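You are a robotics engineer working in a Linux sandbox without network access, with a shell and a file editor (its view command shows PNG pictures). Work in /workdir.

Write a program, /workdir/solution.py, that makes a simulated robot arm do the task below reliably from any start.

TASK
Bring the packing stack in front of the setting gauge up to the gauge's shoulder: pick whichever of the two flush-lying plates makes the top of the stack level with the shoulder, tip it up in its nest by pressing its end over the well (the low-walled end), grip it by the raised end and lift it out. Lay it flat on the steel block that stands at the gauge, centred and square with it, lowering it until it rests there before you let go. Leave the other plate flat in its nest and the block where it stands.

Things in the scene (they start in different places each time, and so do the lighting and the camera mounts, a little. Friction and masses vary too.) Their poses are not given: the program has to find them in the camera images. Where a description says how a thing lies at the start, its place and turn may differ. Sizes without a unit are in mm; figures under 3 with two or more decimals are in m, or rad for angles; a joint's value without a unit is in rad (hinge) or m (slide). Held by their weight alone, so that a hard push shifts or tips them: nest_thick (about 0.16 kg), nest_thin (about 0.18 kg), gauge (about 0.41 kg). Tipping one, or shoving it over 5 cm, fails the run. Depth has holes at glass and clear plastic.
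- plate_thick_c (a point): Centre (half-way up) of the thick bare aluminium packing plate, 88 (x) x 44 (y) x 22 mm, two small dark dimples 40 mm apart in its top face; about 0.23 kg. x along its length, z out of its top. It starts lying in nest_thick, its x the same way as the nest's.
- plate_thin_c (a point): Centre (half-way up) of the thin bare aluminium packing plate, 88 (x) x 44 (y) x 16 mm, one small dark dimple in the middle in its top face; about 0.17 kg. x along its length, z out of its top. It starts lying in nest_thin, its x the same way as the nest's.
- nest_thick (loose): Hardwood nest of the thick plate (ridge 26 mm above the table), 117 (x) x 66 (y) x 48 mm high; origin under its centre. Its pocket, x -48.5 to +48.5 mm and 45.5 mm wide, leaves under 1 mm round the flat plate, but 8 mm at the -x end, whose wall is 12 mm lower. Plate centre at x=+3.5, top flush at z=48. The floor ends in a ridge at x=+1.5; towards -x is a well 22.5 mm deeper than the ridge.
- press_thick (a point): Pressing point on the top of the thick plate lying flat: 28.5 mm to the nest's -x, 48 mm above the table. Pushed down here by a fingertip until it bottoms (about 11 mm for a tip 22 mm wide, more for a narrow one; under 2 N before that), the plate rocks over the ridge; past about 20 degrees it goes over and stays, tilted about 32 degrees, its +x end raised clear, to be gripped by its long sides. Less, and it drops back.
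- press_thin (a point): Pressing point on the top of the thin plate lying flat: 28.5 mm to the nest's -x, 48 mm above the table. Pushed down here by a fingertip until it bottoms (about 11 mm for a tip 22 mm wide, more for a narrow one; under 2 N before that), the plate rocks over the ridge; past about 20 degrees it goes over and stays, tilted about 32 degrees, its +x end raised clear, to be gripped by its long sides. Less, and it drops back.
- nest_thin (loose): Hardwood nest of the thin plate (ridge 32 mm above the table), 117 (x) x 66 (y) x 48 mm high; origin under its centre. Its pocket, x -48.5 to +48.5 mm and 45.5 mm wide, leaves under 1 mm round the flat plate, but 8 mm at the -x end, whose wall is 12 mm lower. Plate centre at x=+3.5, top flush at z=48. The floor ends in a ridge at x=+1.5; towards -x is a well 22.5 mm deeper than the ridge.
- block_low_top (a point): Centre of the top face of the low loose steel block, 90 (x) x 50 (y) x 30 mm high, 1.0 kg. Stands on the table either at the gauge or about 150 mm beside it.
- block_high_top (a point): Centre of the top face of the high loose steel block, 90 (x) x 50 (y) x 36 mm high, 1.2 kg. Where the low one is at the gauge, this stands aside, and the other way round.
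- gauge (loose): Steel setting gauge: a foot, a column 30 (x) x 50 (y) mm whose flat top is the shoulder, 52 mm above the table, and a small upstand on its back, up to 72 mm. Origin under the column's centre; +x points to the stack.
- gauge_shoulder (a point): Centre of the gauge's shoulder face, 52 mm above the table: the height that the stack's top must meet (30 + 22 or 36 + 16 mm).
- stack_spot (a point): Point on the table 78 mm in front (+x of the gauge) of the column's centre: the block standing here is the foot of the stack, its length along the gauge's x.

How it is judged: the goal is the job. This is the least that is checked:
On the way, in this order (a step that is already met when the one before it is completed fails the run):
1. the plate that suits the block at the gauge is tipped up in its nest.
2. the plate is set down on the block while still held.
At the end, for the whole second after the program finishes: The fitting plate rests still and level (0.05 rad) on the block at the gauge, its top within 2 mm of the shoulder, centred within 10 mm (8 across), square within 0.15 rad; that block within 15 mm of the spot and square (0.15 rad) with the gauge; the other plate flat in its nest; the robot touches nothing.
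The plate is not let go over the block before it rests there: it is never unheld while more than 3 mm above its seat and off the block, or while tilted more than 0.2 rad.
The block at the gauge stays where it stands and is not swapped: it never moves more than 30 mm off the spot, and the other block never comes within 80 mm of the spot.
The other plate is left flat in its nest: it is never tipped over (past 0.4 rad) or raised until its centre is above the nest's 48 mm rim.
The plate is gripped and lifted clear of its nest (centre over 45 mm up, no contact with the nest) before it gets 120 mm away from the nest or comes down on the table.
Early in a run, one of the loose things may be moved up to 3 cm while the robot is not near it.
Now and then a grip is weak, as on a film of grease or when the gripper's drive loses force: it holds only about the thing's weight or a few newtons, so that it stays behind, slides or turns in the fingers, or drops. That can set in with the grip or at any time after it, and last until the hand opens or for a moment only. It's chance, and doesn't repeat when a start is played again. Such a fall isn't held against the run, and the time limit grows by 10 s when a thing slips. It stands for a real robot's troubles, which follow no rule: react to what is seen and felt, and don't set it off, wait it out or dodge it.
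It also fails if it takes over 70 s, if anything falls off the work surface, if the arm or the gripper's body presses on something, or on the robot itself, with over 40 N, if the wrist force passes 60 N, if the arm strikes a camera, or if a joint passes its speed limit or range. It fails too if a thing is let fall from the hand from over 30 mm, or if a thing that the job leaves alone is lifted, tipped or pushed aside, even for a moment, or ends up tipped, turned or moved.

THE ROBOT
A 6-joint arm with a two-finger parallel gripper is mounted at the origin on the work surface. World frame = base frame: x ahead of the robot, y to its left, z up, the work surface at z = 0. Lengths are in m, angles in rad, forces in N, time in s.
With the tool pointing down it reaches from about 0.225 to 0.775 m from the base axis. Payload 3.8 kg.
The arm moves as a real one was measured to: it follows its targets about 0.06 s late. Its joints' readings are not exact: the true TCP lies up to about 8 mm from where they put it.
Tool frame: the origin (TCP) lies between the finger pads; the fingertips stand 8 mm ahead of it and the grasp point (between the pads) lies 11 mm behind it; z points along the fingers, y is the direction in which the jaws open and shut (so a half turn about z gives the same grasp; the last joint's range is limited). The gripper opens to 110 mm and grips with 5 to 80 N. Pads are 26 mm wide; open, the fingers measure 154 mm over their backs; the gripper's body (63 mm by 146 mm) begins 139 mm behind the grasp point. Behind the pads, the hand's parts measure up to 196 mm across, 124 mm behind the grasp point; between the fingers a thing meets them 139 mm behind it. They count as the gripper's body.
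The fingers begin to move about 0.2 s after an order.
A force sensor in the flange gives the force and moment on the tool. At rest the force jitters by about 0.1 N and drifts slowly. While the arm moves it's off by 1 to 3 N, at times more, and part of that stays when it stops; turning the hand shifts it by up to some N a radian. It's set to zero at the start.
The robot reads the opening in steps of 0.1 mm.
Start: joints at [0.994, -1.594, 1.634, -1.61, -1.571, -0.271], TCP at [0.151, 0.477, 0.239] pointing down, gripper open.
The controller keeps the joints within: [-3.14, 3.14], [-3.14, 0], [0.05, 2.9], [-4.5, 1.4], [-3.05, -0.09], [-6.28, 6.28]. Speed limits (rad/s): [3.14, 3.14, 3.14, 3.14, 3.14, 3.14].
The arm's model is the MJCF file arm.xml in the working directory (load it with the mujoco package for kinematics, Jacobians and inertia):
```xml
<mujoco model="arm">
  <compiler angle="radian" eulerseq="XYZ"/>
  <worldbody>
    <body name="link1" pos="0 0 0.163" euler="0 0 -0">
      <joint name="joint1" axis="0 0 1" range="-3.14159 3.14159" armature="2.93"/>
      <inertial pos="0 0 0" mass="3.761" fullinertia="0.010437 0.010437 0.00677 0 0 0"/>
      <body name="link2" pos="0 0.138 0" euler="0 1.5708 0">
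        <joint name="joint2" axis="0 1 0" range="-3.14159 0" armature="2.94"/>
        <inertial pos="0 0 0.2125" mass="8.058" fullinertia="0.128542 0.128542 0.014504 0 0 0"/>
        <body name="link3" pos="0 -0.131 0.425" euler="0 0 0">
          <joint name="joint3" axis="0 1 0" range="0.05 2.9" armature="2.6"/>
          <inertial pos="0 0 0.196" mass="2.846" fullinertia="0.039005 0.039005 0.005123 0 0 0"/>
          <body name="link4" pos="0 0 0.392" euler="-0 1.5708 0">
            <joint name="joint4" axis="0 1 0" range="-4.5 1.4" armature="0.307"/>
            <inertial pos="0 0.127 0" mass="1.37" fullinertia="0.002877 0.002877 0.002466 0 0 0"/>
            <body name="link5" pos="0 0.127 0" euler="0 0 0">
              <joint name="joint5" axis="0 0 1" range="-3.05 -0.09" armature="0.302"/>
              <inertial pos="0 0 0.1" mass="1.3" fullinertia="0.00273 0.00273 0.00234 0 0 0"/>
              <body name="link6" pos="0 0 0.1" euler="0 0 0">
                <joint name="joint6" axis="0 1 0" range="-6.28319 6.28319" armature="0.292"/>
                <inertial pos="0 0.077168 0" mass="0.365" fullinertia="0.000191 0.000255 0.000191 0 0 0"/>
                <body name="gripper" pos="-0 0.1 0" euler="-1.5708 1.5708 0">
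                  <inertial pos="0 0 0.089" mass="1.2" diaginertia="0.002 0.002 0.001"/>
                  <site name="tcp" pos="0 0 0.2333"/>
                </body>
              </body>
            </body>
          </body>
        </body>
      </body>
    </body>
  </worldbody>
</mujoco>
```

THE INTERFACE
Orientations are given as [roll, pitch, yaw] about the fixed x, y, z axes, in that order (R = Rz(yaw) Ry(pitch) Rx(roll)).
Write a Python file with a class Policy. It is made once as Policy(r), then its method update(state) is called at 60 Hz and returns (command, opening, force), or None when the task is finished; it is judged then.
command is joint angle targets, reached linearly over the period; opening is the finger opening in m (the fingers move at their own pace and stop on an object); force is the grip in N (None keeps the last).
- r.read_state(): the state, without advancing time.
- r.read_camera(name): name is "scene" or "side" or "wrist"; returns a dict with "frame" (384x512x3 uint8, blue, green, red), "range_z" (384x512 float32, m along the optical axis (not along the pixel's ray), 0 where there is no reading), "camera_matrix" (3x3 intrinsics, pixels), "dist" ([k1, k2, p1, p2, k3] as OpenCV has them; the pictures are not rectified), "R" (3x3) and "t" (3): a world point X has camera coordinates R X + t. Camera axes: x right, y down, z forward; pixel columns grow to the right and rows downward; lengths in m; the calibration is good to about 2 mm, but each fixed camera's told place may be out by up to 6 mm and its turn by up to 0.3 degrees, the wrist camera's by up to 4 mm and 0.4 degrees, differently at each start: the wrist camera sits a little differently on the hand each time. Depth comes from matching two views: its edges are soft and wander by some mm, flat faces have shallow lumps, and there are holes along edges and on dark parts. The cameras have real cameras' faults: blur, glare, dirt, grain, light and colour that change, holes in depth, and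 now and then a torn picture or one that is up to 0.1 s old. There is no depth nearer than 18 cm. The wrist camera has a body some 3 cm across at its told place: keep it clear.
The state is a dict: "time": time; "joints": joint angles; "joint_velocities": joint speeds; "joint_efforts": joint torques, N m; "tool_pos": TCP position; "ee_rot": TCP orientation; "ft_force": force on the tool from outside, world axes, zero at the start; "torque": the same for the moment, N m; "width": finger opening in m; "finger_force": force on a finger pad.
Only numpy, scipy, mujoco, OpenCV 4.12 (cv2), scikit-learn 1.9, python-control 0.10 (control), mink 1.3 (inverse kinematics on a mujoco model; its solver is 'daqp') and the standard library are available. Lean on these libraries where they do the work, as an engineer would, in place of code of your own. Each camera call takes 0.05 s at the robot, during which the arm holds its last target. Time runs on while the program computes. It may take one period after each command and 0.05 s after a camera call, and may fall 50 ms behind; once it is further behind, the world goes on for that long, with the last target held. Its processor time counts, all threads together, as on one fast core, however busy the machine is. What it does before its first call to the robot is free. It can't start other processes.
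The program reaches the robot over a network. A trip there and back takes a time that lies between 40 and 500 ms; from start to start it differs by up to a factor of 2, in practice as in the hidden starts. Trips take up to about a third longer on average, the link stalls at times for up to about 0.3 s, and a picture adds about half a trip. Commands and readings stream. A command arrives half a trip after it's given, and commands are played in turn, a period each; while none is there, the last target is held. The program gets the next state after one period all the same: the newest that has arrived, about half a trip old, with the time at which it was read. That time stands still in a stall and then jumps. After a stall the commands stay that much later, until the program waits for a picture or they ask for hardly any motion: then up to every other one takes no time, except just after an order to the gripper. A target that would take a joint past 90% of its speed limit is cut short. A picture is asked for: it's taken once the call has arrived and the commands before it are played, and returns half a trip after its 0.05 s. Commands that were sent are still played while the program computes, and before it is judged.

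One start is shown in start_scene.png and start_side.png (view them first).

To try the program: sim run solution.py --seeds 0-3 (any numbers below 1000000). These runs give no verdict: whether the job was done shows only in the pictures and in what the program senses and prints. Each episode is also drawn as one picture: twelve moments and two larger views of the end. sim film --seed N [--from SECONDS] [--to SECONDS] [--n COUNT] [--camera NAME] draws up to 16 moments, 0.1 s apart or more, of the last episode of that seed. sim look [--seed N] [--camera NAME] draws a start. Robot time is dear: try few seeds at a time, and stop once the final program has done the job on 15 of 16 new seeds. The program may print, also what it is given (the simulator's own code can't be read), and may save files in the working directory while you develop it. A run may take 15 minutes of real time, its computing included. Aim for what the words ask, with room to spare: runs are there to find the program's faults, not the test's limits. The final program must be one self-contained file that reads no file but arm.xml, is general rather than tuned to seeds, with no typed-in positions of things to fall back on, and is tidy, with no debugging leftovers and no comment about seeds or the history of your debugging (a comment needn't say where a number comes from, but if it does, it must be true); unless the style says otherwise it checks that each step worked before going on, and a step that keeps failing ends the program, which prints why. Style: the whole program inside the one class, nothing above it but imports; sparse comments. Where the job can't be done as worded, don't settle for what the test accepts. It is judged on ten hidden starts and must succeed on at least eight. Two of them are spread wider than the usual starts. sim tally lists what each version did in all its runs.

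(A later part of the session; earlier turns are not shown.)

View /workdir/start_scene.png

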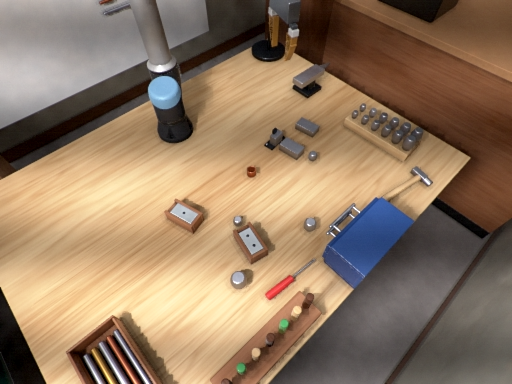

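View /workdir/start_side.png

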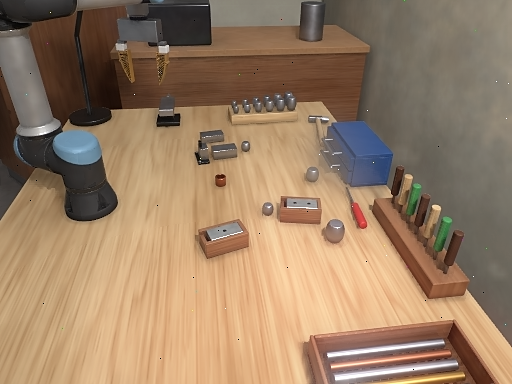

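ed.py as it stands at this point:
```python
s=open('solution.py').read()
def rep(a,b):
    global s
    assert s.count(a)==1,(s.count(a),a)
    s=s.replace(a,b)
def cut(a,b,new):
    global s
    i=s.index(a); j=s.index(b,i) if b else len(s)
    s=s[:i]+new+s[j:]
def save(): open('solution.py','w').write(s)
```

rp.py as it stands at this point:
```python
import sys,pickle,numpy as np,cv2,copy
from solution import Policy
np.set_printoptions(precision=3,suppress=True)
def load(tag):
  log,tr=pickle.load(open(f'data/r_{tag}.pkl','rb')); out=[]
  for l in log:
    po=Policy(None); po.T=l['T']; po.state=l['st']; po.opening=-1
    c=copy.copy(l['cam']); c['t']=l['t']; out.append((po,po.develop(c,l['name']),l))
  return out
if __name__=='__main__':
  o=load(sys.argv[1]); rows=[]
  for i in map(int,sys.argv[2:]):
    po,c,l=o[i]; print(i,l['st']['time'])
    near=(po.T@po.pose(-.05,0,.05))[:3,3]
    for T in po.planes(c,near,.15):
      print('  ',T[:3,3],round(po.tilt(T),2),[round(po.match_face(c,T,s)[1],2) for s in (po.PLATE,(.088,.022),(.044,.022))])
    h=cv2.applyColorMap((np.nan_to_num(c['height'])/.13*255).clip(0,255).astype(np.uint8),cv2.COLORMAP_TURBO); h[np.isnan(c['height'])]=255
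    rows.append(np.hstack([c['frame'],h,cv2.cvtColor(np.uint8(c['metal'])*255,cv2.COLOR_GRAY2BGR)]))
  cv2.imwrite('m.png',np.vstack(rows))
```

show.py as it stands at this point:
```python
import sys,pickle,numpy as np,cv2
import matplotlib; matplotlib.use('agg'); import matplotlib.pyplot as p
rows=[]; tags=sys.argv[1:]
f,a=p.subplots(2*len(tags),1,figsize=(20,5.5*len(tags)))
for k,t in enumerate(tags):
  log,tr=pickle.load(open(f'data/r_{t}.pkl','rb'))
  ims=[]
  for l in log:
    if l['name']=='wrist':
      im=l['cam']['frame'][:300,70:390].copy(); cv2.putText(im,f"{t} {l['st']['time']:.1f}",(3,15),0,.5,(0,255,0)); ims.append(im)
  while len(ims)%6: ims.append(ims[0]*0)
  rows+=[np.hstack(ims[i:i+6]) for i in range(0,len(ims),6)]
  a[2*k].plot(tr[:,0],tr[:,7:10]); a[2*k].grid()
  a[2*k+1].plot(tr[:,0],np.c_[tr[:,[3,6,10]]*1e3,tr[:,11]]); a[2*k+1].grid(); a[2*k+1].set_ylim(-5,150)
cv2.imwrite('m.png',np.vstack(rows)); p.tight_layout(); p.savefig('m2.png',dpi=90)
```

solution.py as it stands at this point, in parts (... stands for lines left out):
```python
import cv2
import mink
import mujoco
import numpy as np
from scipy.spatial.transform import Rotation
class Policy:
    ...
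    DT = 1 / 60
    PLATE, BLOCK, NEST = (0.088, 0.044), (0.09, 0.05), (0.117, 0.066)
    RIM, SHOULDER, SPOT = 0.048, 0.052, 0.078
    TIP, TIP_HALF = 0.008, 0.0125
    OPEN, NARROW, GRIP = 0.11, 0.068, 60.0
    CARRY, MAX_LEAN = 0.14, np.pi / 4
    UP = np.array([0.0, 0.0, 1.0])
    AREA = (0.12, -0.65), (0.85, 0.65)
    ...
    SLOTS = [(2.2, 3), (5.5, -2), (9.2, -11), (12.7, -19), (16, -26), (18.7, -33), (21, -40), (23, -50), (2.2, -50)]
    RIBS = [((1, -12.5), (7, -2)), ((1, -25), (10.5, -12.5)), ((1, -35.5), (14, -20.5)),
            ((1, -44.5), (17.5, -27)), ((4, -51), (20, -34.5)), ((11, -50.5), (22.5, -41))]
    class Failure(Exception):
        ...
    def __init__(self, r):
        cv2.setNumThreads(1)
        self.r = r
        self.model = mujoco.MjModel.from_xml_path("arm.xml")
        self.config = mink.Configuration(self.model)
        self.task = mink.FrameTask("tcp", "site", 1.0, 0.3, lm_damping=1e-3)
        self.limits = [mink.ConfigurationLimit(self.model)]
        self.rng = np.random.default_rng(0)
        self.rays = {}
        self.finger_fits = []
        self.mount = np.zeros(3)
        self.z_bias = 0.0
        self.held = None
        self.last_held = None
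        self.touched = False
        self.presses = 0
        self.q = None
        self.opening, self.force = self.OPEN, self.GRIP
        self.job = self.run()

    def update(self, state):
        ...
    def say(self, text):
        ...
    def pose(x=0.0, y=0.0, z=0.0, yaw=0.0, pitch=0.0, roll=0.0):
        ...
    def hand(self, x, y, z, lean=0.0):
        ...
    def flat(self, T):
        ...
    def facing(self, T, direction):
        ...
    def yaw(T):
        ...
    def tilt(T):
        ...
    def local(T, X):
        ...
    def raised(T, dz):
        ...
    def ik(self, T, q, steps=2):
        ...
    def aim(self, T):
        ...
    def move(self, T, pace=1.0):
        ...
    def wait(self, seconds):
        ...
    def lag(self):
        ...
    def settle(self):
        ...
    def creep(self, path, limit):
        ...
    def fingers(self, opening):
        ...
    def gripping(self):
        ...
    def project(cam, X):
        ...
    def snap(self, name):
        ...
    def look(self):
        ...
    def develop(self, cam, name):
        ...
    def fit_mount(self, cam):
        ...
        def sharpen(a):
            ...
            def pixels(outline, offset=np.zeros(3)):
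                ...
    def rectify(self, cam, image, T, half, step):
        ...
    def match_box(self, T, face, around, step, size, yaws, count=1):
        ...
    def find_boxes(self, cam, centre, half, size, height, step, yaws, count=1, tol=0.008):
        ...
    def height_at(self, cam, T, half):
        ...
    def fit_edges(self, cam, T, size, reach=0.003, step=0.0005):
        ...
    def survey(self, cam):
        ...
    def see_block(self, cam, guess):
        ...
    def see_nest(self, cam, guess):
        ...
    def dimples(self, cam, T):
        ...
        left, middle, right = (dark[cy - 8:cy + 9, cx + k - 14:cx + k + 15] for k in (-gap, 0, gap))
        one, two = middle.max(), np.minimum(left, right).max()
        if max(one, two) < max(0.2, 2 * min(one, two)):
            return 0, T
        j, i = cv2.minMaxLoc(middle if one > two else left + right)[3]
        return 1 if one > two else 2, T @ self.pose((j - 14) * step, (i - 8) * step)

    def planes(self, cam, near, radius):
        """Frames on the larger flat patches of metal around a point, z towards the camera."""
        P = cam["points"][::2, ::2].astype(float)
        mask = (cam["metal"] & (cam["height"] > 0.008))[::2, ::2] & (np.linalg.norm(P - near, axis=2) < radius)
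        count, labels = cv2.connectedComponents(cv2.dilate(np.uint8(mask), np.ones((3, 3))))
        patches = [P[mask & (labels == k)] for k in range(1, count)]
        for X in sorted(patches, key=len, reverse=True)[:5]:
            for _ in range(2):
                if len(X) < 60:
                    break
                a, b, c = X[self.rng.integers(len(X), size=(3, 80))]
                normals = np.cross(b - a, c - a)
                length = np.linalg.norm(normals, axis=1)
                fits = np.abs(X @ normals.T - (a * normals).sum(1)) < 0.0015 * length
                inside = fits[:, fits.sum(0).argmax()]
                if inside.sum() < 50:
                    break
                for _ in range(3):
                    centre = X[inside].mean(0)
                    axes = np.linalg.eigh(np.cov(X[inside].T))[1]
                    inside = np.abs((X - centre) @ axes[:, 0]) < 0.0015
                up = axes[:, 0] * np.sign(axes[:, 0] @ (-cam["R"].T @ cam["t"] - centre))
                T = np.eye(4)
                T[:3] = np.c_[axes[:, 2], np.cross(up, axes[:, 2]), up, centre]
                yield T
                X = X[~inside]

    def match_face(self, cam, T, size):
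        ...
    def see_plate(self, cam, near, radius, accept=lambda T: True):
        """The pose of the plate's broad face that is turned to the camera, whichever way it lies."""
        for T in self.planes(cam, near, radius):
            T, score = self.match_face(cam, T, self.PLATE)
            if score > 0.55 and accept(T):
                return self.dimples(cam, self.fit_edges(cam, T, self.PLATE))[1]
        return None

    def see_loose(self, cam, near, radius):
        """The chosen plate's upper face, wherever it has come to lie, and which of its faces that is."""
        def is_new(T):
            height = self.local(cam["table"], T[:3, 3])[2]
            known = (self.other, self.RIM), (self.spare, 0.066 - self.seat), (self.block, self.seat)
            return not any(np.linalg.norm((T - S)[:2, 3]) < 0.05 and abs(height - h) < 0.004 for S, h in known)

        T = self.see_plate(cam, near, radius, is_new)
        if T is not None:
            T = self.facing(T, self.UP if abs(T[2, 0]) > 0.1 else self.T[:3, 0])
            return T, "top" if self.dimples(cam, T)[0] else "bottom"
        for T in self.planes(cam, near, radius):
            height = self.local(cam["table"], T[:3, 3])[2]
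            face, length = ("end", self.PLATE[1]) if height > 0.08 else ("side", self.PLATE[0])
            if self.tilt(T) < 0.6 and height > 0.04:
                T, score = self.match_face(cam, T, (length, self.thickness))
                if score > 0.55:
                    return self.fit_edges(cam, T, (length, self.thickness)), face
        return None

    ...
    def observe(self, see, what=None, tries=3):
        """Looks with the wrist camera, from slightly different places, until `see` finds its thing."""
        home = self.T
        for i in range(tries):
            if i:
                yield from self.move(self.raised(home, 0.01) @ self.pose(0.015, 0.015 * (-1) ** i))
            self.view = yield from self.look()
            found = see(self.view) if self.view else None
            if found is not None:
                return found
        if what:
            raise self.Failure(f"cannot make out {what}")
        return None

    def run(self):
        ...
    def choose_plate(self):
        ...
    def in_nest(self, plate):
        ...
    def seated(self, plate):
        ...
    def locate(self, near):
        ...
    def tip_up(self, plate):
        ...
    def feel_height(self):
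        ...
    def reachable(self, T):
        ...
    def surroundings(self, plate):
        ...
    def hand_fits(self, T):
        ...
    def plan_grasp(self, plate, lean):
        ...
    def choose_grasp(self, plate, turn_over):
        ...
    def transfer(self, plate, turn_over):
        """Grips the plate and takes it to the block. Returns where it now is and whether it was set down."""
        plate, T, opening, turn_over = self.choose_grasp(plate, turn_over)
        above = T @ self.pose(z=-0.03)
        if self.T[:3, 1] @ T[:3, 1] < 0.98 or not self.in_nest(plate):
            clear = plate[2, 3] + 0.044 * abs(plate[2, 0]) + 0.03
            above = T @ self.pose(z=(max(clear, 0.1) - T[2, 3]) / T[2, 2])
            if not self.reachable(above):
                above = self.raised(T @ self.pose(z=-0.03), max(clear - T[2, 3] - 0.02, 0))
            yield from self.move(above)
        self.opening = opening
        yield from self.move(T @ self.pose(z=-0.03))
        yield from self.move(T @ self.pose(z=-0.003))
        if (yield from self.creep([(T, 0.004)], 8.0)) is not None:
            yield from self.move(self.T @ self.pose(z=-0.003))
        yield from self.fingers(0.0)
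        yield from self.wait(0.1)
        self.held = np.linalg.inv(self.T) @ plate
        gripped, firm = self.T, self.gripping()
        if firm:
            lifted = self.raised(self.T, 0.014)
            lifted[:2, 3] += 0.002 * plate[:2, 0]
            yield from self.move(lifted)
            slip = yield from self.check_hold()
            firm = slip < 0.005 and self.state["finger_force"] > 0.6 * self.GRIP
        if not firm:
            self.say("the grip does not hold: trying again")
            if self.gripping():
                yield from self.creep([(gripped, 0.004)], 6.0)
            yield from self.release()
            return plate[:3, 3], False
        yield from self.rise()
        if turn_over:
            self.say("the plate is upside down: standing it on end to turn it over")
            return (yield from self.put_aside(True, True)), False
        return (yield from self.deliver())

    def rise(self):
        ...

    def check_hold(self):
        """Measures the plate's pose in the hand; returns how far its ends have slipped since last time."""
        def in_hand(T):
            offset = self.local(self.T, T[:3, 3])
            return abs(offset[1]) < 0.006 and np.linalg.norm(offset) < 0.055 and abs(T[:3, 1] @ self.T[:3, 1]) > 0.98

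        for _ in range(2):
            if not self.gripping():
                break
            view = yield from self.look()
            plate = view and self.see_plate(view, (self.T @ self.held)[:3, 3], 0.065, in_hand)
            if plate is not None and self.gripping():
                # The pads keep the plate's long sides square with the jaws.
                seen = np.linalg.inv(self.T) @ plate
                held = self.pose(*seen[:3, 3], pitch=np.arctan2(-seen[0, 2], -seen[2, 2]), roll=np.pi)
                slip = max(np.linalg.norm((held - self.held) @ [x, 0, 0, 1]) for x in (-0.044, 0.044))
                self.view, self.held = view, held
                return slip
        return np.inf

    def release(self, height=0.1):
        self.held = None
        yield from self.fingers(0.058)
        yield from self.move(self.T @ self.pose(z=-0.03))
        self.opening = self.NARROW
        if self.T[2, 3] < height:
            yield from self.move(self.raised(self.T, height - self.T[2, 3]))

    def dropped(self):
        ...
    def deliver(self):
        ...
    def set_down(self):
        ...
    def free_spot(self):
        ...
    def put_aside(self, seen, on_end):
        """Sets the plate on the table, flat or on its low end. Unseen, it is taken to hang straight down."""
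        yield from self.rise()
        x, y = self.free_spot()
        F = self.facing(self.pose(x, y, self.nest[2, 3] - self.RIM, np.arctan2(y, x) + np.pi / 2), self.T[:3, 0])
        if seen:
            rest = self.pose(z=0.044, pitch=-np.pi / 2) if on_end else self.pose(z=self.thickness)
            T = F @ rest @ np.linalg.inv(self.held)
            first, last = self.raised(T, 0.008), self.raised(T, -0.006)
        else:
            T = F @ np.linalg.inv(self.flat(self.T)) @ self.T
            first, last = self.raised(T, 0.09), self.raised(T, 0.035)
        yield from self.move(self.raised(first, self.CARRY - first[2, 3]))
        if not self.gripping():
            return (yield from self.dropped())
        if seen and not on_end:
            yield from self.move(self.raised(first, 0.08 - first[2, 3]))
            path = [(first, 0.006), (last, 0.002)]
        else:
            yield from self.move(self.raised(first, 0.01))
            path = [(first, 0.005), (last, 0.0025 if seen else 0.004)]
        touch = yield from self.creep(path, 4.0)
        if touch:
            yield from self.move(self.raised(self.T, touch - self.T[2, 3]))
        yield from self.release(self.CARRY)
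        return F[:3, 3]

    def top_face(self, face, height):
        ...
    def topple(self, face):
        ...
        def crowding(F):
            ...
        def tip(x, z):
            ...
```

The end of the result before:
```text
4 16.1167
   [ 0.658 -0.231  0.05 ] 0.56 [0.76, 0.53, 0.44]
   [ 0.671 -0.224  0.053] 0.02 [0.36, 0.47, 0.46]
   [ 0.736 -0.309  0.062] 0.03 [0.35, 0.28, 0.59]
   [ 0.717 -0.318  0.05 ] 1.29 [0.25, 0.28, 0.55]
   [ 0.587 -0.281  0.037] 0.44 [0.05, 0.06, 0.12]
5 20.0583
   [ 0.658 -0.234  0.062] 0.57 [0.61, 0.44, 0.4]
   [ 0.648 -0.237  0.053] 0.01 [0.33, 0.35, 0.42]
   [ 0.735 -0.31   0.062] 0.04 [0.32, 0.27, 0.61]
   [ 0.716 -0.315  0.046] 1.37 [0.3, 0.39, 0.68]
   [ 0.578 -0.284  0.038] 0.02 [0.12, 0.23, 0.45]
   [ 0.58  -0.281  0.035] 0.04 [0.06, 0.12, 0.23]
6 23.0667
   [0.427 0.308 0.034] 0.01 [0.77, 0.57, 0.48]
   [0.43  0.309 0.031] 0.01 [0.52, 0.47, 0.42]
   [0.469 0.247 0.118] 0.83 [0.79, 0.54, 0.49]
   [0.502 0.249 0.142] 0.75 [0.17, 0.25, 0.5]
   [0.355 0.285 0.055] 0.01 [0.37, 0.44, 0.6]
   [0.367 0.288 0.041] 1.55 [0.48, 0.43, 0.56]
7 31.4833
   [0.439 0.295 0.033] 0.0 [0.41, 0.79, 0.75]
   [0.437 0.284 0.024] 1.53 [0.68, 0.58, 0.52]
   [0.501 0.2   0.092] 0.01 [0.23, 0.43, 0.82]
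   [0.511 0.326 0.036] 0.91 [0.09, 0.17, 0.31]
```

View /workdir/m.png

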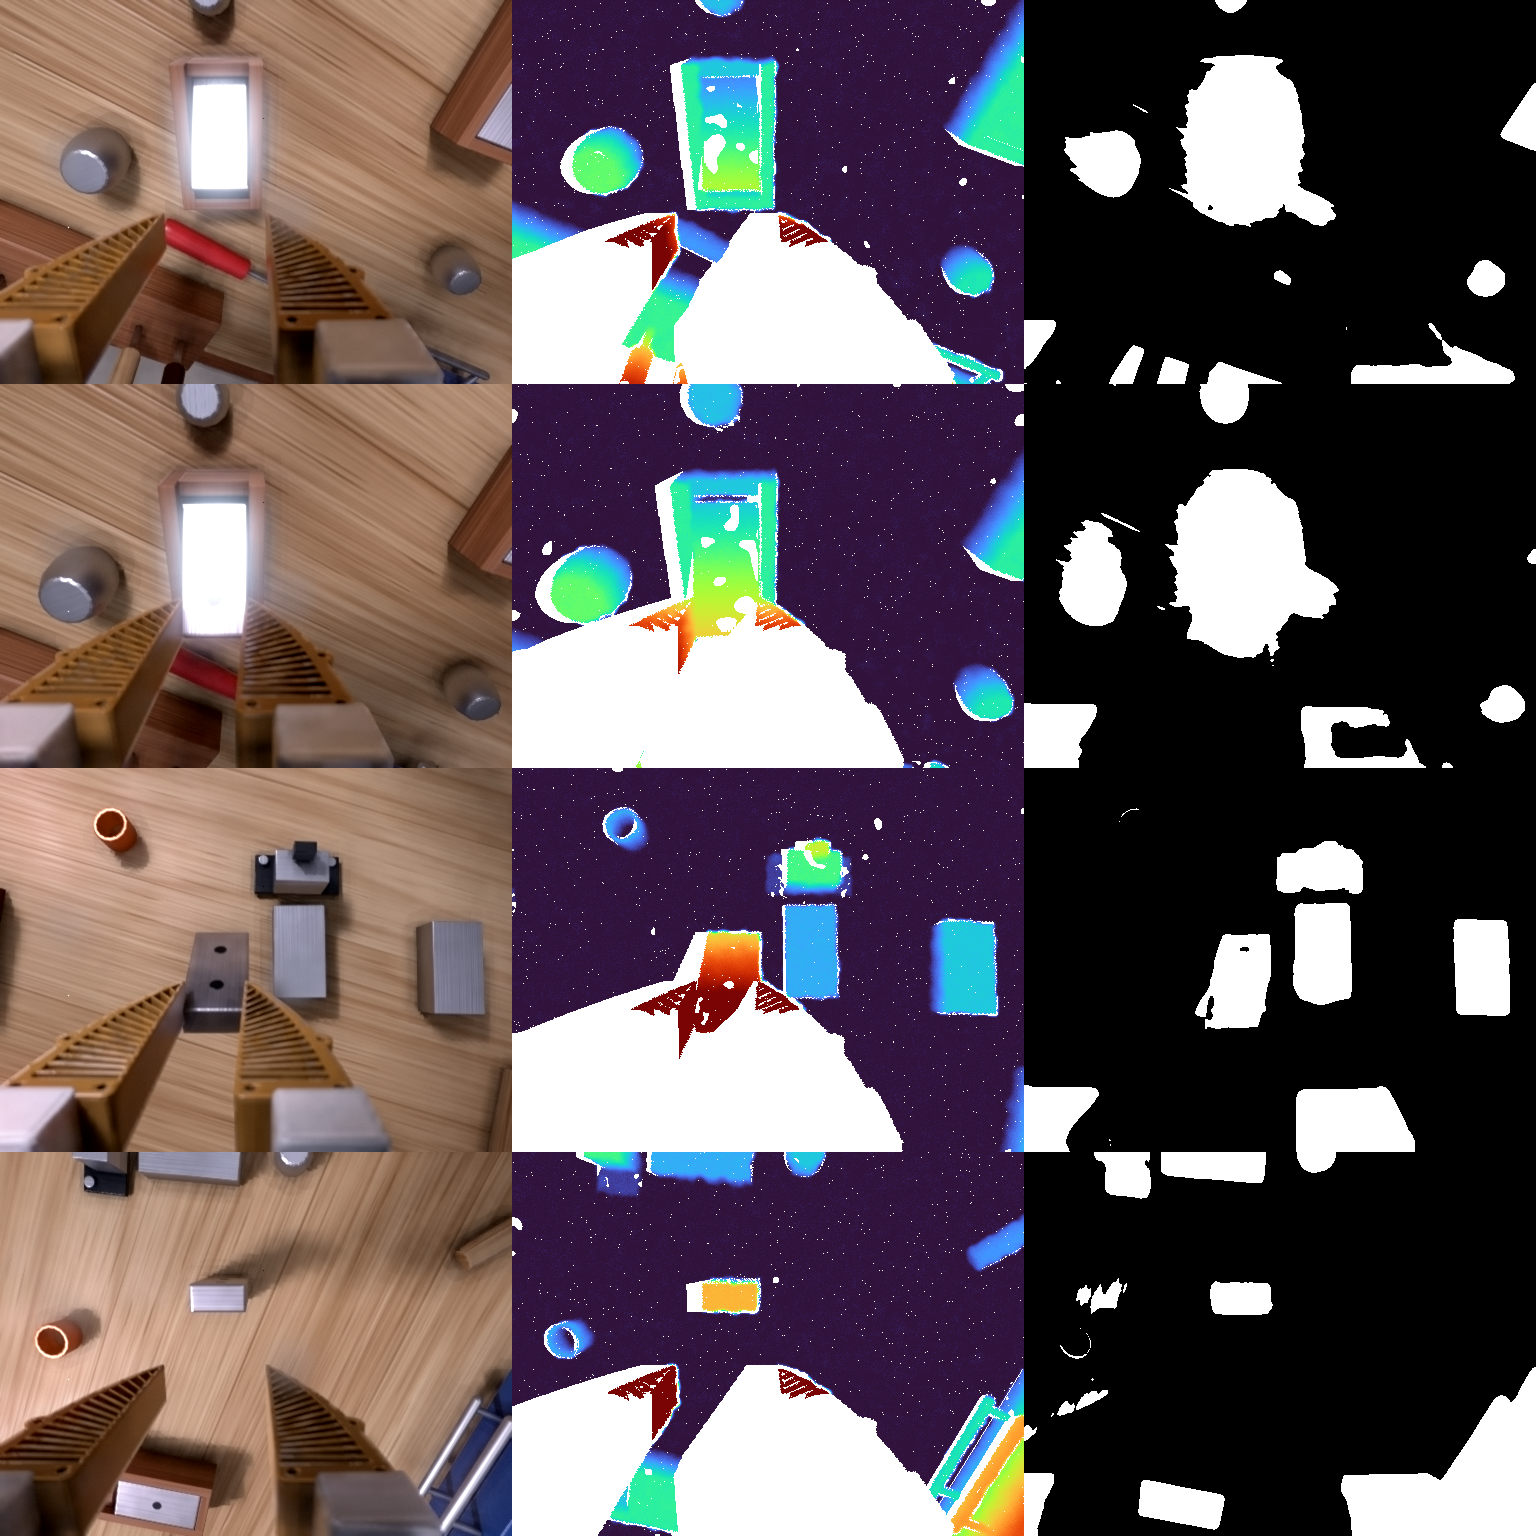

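```bash
cd /workdir; python - <<'E'
from ed import *
rep('''    def planes(self, cam, near, radius):
        """Frames on the larger flat patches of metal around a point, z towards the camera."""
        P = cam["points"][::2, ::2].astype(float)
        mask = (cam["metal"] & (cam["height"] > 0.008))''','''    def planes(self, cam, near, radius):
        """Frames on the larger flat patches of metal around a point, z towards the camera."""
        P = cam["points"][::2, ::2].astype(float)
        mask = (cam["metal"] & (cam["height"] > 0.008))''')
cut("    def see_loose(self","    # The job",'''    def see_held(self, cam):
        """The plate's pose in the tool frame, its long sides square with the jaws."""
        def in_hand(T):
            offset = self.local(self.T, T[:3, 3])
            return abs(offset[1]) < 0.006 and np.linalg.norm(offset) < 0.06 and abs(T[:3, 1] @ self.T[:3, 1]) > 0.98

        # A steep face mirrors the table and so is known only by lying between the fingers.
        between = np.abs(self.local(self.T, cam["points"])[..., 1]) < 0.023
        for view in (cam, dict(cam, metal=between)):
            T = self.see_plate(view, (self.T @ self.held)[:3, 3], 0.07, in_hand)
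            if T is not None:
                T = np.linalg.inv(self.T) @ T
                return self.pose(*T[:3, 3], pitch=np.arctan2(-T[0, 2], -T[2, 2]), roll=np.pi)
        return None

    def see_loose(self, cam, near, radius):
        """The chosen plate's upper face, wherever it has come to lie, and which of its faces that is."""
        def plausible(T):
            lowest = min(self.local(cam["table"], T[:3] @ [x, y, -self.thickness, 1])[2]
                         for x in (-0.044, 0.044) for y in (-0.022, 0.022))
            height = self.local(cam["table"], T[:3, 3])[2]
            known = (self.other, self.RIM), (self.spare, 0.066 - self.seat), (self.block, self.seat)
            twin = any(np.linalg.norm((T - S)[:2, 3]) < 0.05 and abs(height - h) < 0.004 for S, h in known)
            return self.tilt(T) < 1.2 and lowest > -0.005 and not (twin and self.tilt(T) < 0.1)

        T = self.see_plate(cam, near, radius, plausible)
        if T is not None:
            T = self.facing(T, self.UP if abs(T[2, 0]) > 0.1 else self.T[:3, 0])
            glare = np.nanmedian(self.rectify(cam, cam["shade"], T, (0.03, 0.01), 0.002)) > np.log(250)
            return T, "bottom" if self.fallen and not glare and not self.dimples(cam, T)[0] else "top"
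        for T in self.planes(cam, near, radius):
            height = self.local(cam["table"], T[:3, 3])[2]
            face, length = ("end", self.PLATE[1]) if height > 0.08 else ("side", self.PLATE[0])
            if self.fallen and self.tilt(T) < 0.6 and height > 0.04:
                T, score = self.match_face(cam, T, (length, self.thickness))
                if score > 0.62:
                    return self.fit_edges(cam, T, (length, self.thickness)), face
        return None

''')
cut("        def in_hand(T):\n            offset = self.local(self.T, T[:3, 3])\n            return abs(offset[1]) < 0.006 and np.linalg.norm(offset) < 0.055","    def release",'''        for _ in range(2):
            if not self.gripping():
                break
            view = yield from self.look()
            held = view and self.see_held(view)
            if held is not None and self.gripping():
                slip = max(np.linalg.norm((held - self.held) @ [x, 0, 0, 1]) for x in (-0.044, 0.044))
                self.view, self.held = view, held
                return slip
        return np.inf

''')
rep('''        self.touched = False
''','''        self.touched = self.fallen = False
''')
rep('''        self.held = None
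        yield from self.rise()
        self.opening = self.OPEN''','''        self.held, self.fallen = None, True
        yield from self.rise()
        self.opening = self.OPEN''')
rep('''        yield from self.release(self.CARRY)
''','''        yield from self.release(self.CARRY)
        self.fallen = True
''')
rep('''firm = slip < 0.005 and self.state["finger_force"] > 0.6 * self.GRIP''','''firm = self.gripping() and self.state["finger_force"] > 0.6 * self.GRIP and not 0.005 < slip < np.inf''')
rep('''        home = self.T
        for i in range(tries):
            if i:
                yield from self.move(self.raised(home, 0.01) @ self.pose(0.015, 0.015 * (-1) ** i))
''','''        target = self.raised(self.T, 0.015) @ self.pose(-0.06, 0, 0.08)
        for i in range(tries):
            if i:
                yield from self.move(target @ self.pose(pitch=-0.22 * (-1) ** i) @ self.pose(0.07, 0, -0.08))
''')
rep("from slightly different places","from a new angle each time")
save()
E
cat > t9.py <<'E'
from rp import *
po=Policy(None)
for i in (1,2):
  T=po.hand(0,0,0); T=po.raised(T,.015)@po.pose(-.06,0,.08)@po.pose(pitch=-.22*(-1)**i)@po.pose(.07,0,-.08); print(T[:3,3],T[:3,2])
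E
python t9.py
. mk.sh; mk D "s.T[2,3]>0.11" 0.0439 0.8 0.1; mk B "near>0.05" 0.0 0.7 99;  mk C "near>0.05" 0.0 99 99
for m in D:13 B:15 C:16; do sim run dev_${m%:*}.py --seeds ${m#*:} ; done
```

```text
[-0.009  0.     0.036] [ 0.218 -0.    -0.976]
[ 0.026 -0.     0.006] [-0.218 -0.    -0.976]
seed 13: stopped at 31.88 s: the force at the wrist passed 60 N (31.88 s, 0.12 s of it while the program computed)
  peaks (forces smoothed over 0.04 s; joint_speed as a share of its limit): {'wrist_N': 60.76, 'joint_speed': 0.66}
  printed:
    tag 4111
      3.7 s  the block is 30.0 mm high: the 22 mm plate fits
     17.6 s  the grip does not hold: trying again
     24.1 s  INJECT
     25.3 s  the plate has slipped out of the hand
     28.8 s  the plate stands on its side: pushing it over
seed 13 drawn, picture: /workdir/pics/film_34_13.png
1 run
seed 15: ran (68.73 s, 0.21 s of it while the program computed)
  peaks (forces smoothed over 0.04 s; joint_speed as a share of its limit): {'wrist_N': 30.6, 'joint_speed': 0.72}
  printed:
    tag c28f
      3.9 s  the block is 30.0 mm high: the 22 mm plate fits
     21.7 s  INJECT
     23.7 s  the plate sits badly in the hand: putting it on the table to grip it afresh
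     39.1 s  the plate sits badly in the hand: putting it on the table to grip it afresh
     65.2 s  set down -0.20455281010846316 [-0.339 -0.419 -0.123] 0.001
seed 15 drawn, picture: /workdir/pics/film_35_15.png
1 run
seed 16: ran (39.28 s, 0.35 s of it while the program computed)
  peaks (forces smoothed over 0.04 s; joint_speed as a share of its limit): {'wrist_N': 14.93, 'joint_speed': 0.71}
  printed:
    tag fd26
      3.5 s  the block is 30.1 mm high: the 22 mm plate fits
     17.6 s  INJECT
     19.4 s  the plate sits badly in the hand: putting it on the table to grip it afresh
     37.7 s  giving up: cannot make out the block at the gauge
seed 16 drawn, picture: /workdir/pics/film_36_16.png
1 run
```

```bash
cd /workdir; python show.py c28f fd26;  sim film --seed 13 --from 24 --to 32 --n 16 --camera wrist
```

View /workdir/m.png

View /workdir/m2.png

View /workdir/pics/part_3_13.png

```text
picture: /workdir/pics/part_3_13.png
```

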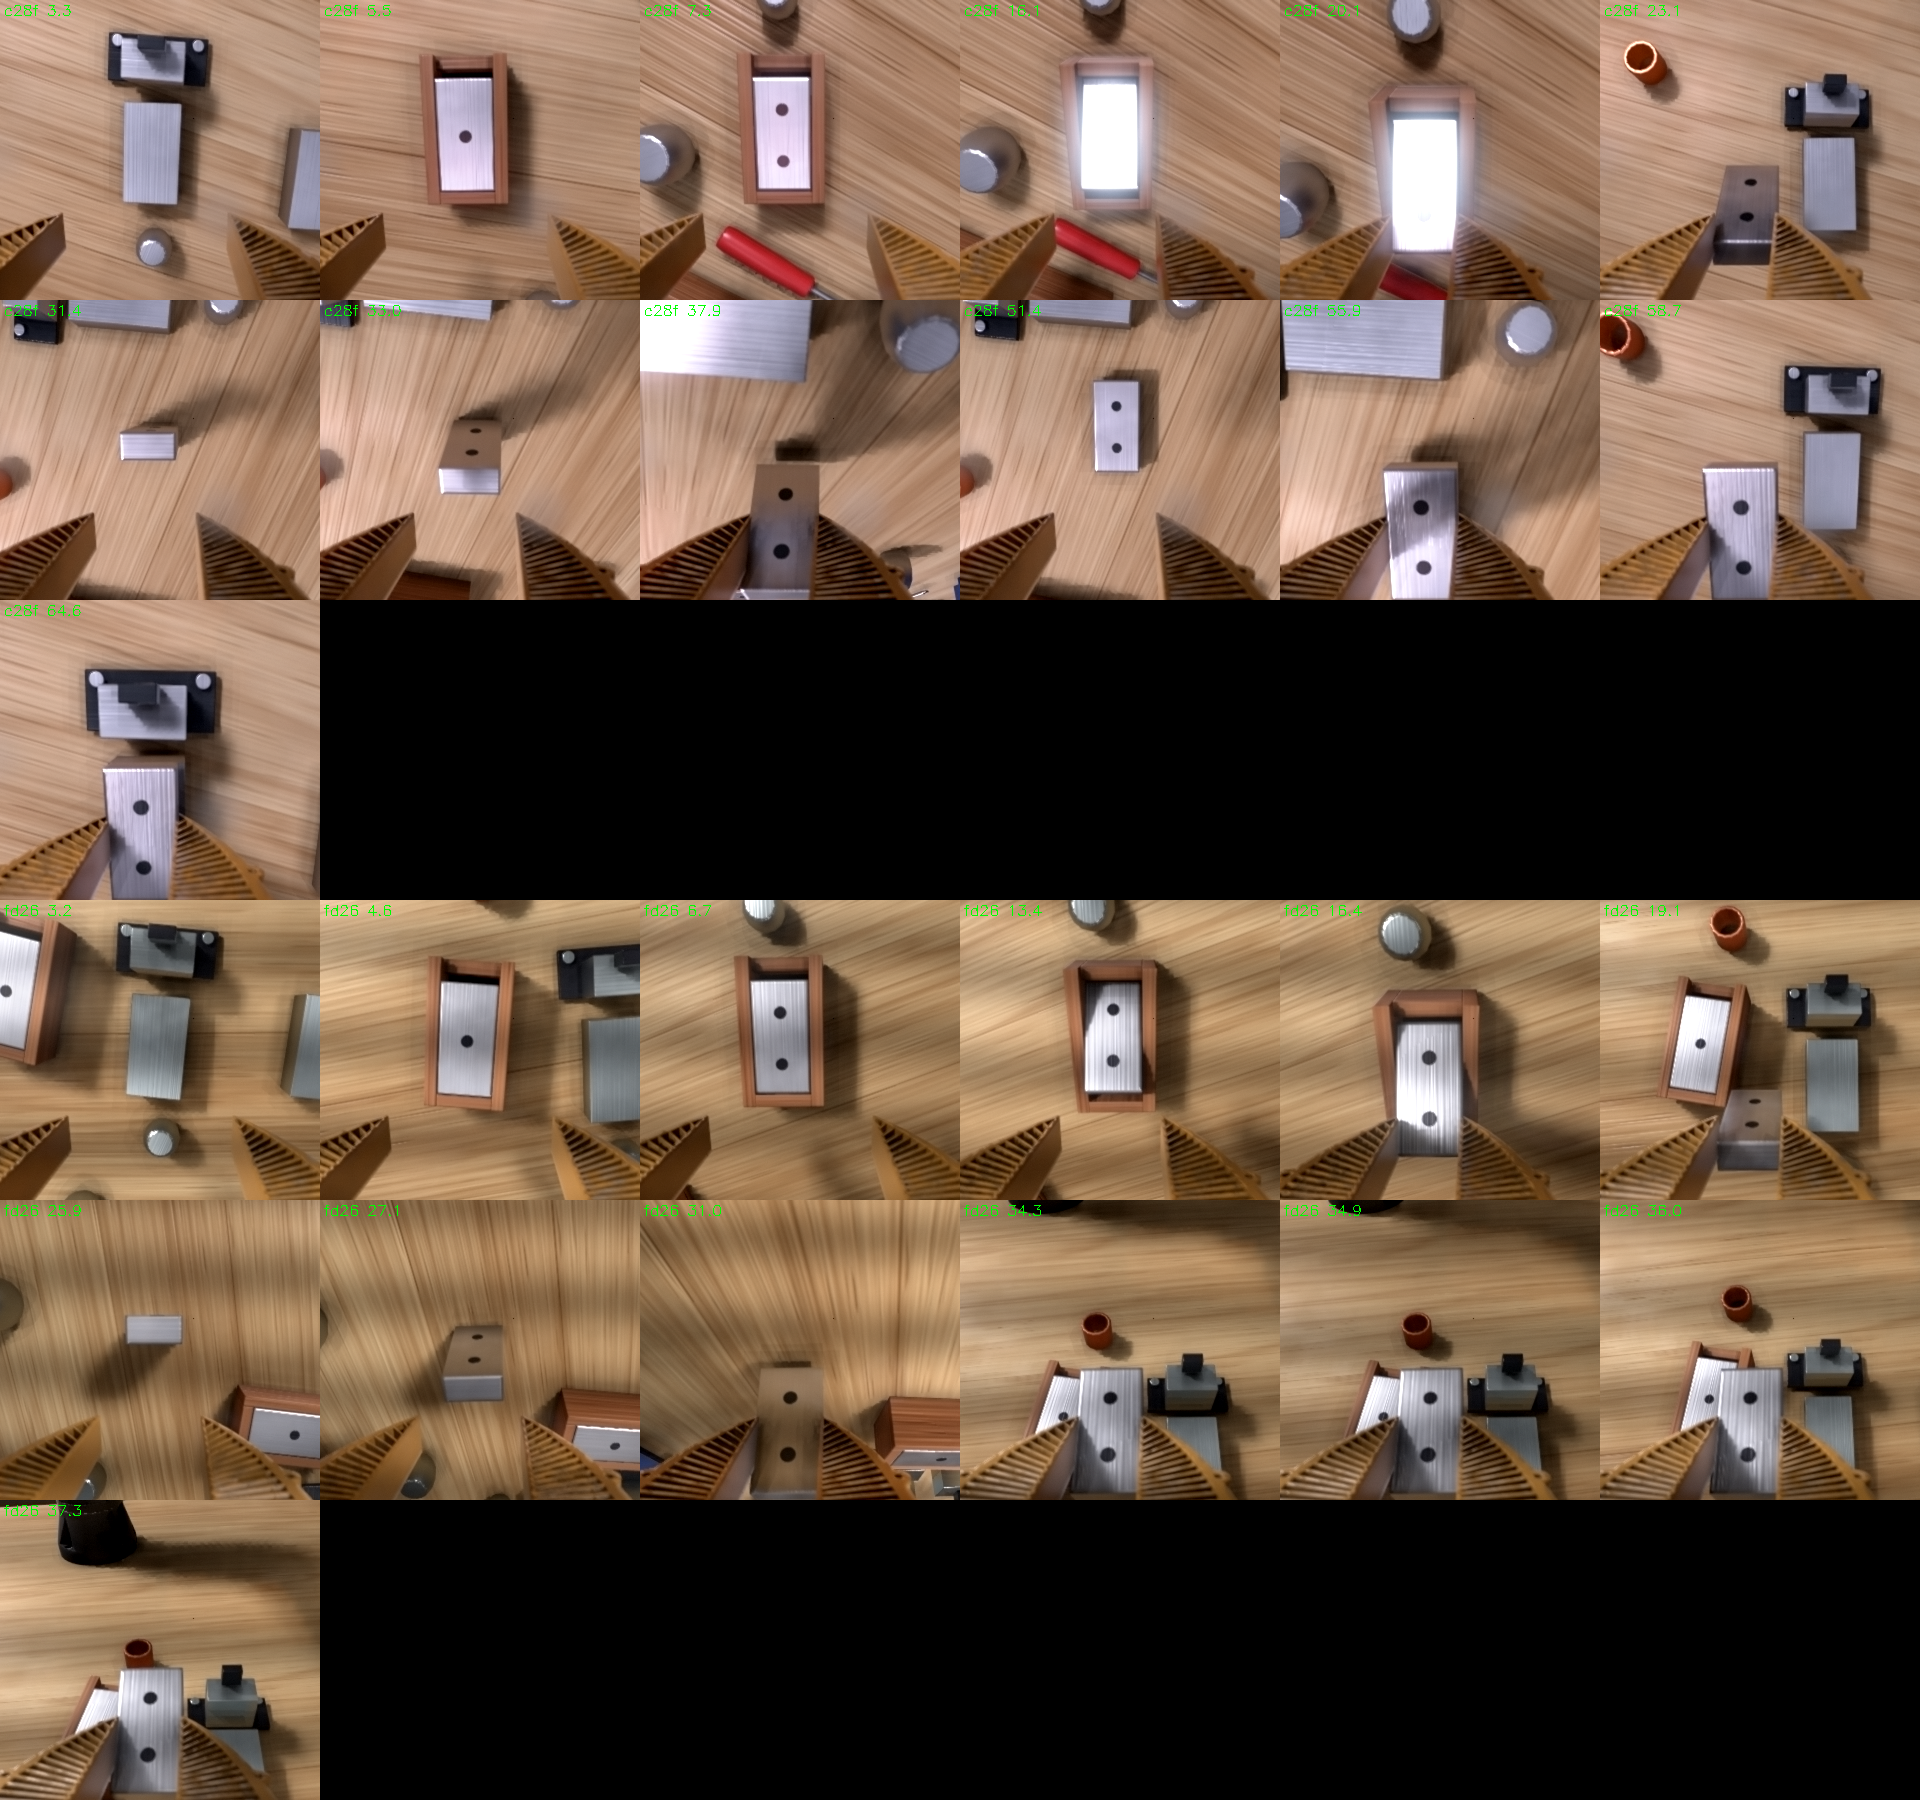

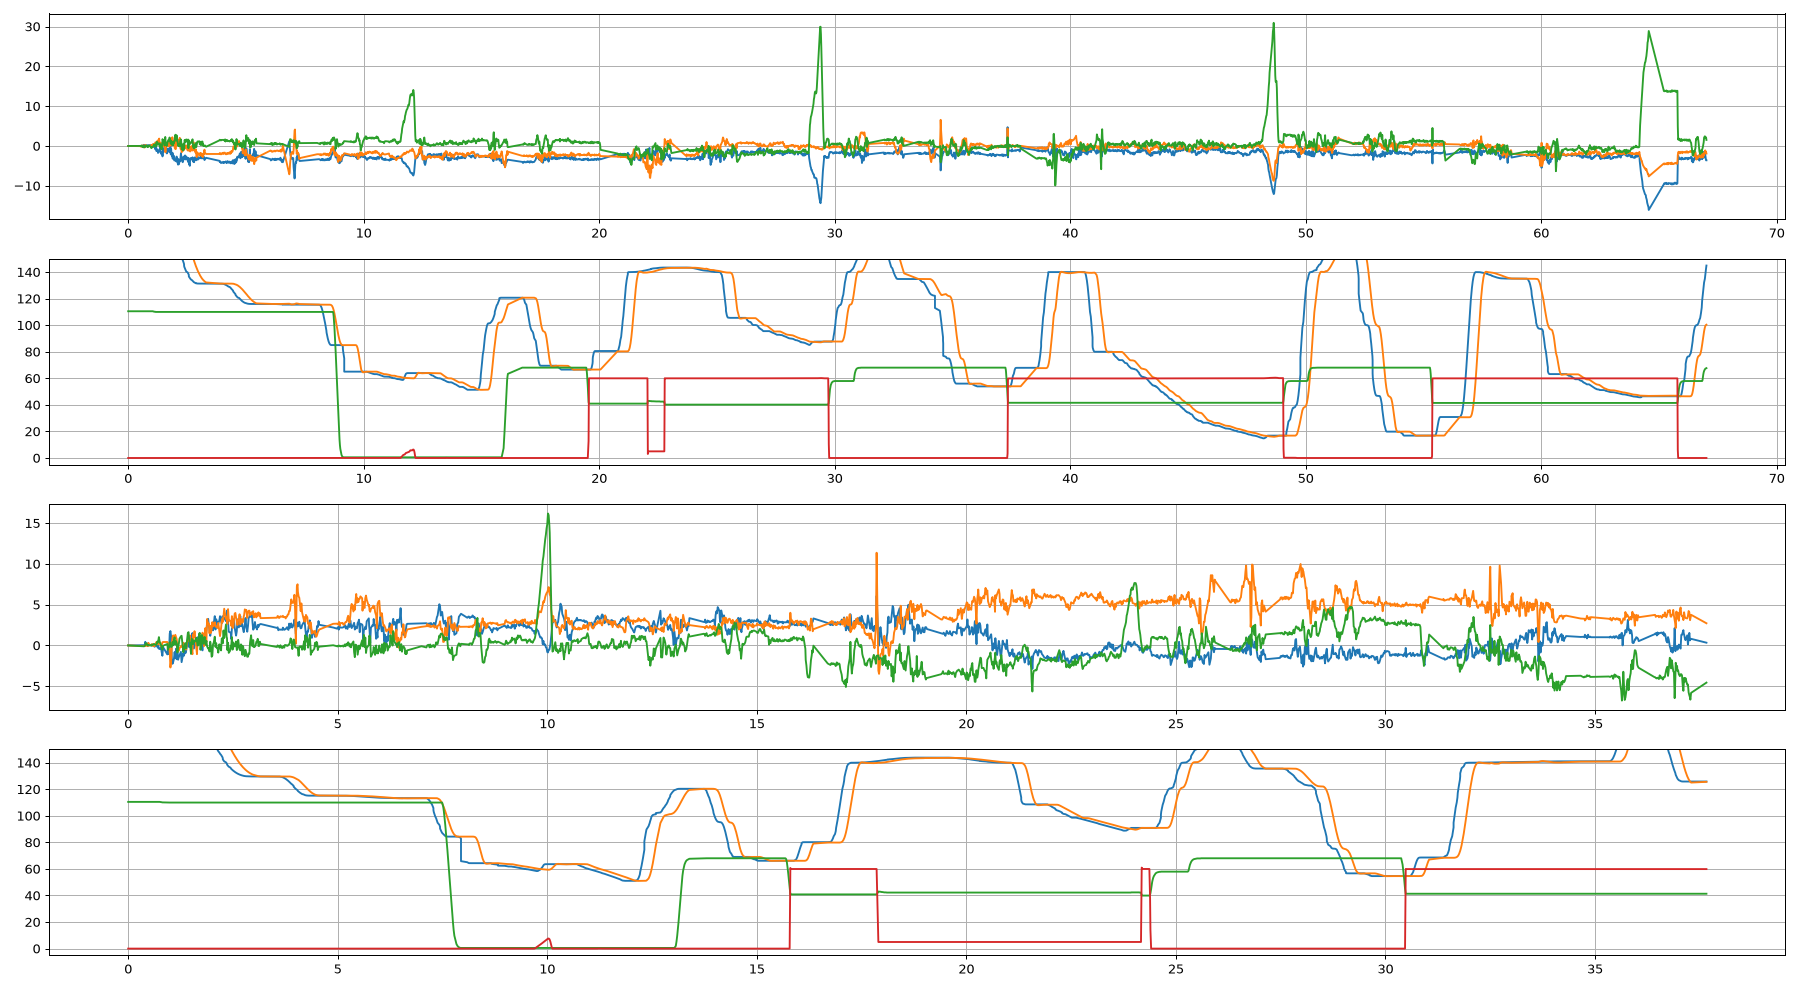

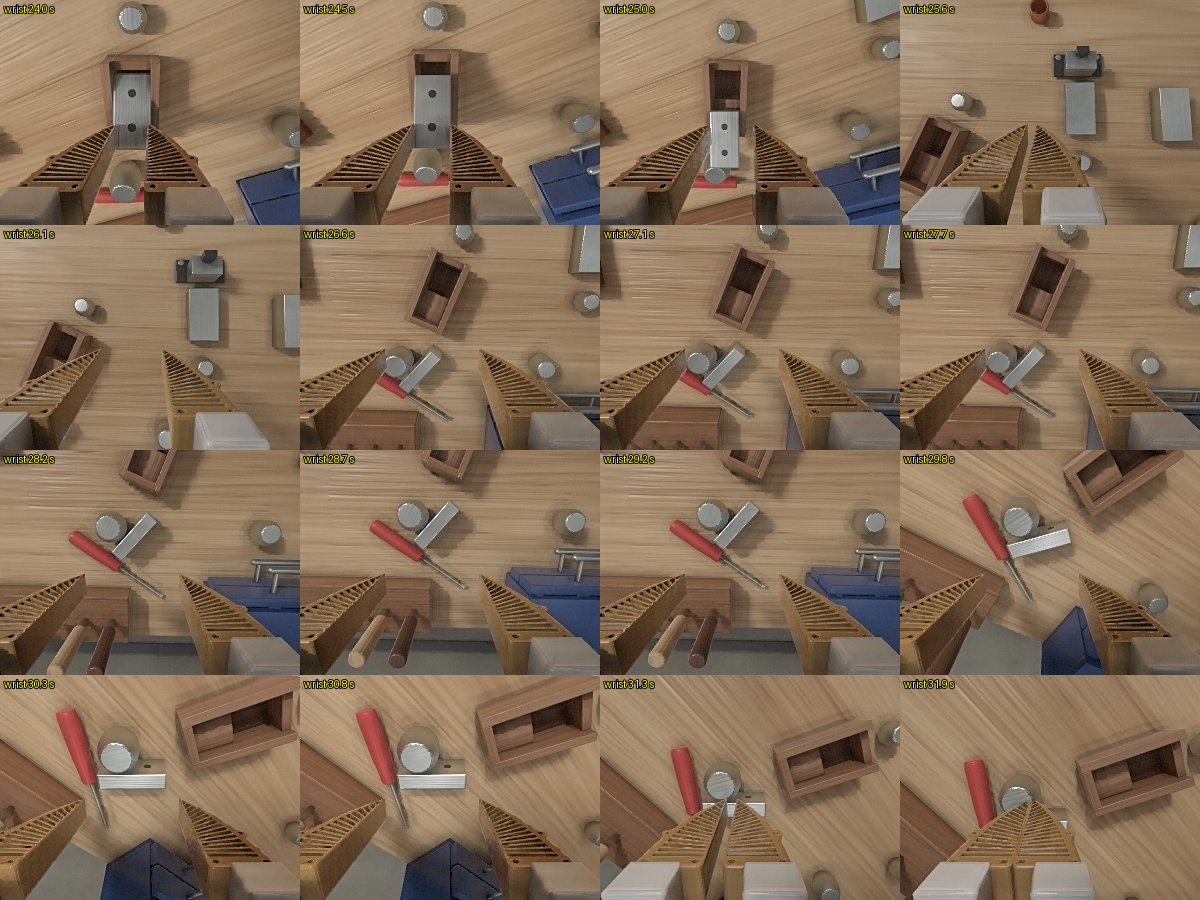

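```bash
cd /workdir; cat > t10.py <<'E'
from rp import *
import glob
o=load('c28f'); po,c,l=o[9]; po.thickness=.022; po.held=np.linalg.inv(po.hand(0,0,-.0107,.785)); po.overview=o[0][1]
h=po.see_held(c); g=np.linalg.inv(h); print(l['st']['time'],g, g@np.array([[-.0125,.0125],[0,0],[.008,.008],[1,1]]))
b,_=o[1][0].see_block(o[1][1],o[0][0].survey(o[0][1])[0]); po.q=l['st']['joints']
for y in (0,np.pi):
  S=po.flat(b)@po.pose(yaw=y); print(po.reachable(S@po.pose(.01,-.07,.11)@g),po.config.q,po.reachable(S@po.pose(z=.022)@g),po.hand_fits(S@po.pose(z=.022)@g))
# block shift between looks, scores
for f in sorted(glob.glob('data/r_*.pkl')):
  o=load(f[7:11]); blk,sp,ns=o[0][0].survey(o[0][1]); out=[]
  b0,_=o[1][0].see_block(o[1][1],blk); out.append(np.round((b0-blk)[:2,3]*1e3))
  for po,c,l in o[2:]:
    if l['st']['width']<.05 and 0.05<np.linalg.norm((po.T-b0)[:2,3])<.09:
      (T,s),=po.find_boxes(c,b0[:2,3],(.1,.1),po.BLOCK,.033,.0015,po.yaw(b0)+np.linspace(-.36,.36,13)); r=po.see_block(c,b0)
      out.append((round(s,2),r and np.round((r[0]-b0)[:2,3]*1e3,1)))
  print(f[7:11],str(out).replace('array',''))
E
python t10.py
```

```text
37.9 [[ 0.704 -0.    -0.71   0.005]
 [ 0.    -1.     0.    -0.001]
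 [-0.71  -0.    -0.704 -0.008]
 [ 0.     0.     0.     1.   ]] [[-0.009  0.008]
 [-0.001 -0.001]
 [-0.005 -0.023]
 [ 1.     1.   ]]
True [ 0.253 -0.835  0.929 -0.876 -1.604  3.109] True True
True [ 0.673 -1.624  2.442 -3.142 -1.833  0.27 ] True True
0294 [([-5.,  2.]), (0.84, ([-1.4, -0.9]))]
05d2 [([3., 3.]), (0.84, ([0.4, 1.1]))]
0a09 [([8., 4.]), (0.84, ([-1.8, -0.1])), (0.8, ([0.2, 0.1]))]
1b51 [([-1.,  4.]), (0.85, ([-2.4, -0.4]))]
4d7f [([-4., 12.]), (0.82, ([-1.8, -0. ]))]
51cc [([-1.,  5.]), (0.83, ([-1.4, -1. ]))]
6d02 [([5., 0.]), (0.89, ([-1.7, -0.2]))]
833d [([1., 0.]), (0.82, ([-0.8, -1. ])), (0.8, ([-0.8, -1. ])), (0.87, ([-1.2, -0.9]))]
84e3 [([-3.,  6.]), (0.83, ([-1.3, -0.1]))]
87f0 [([ 6., -6.]), (0.83, ([-2. , -0.9]))]
8c72 [([ 2., -1.]), (0.85, ([-1.4, -0.5]))]
8da3 [([ 2., -2.]), (0.85, ([-1.9, -0.6]))]
97d6 [([ 7., -1.]), (0.83, ([-1.8, -0.9]))]
9a5f [([ 4., -4.]), (0.83, ([-2.1, -0.4])), (0.84, ([-0.6, -0.5]))]
9e85 [([-1.,  4.]), (0.91, ([-2.5, -0.9]))]
c28f [([ 2., -2.]), (0.83, ([-0.8, -0.6])), (0.83, ([-0.5, -0.9]))]
c588 [([2., 2.]), (0.85, ([-1.5, -1.1]))]
cb48 [([ 2., -2.]), (0.84, ([-0.8, -0.6]))]
fd26 [([-6., -0.]), (0.82, ([-1.7, -0.2])), (0.42, None), (0.42, None), (0.54, None), (0.35, None)]
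```

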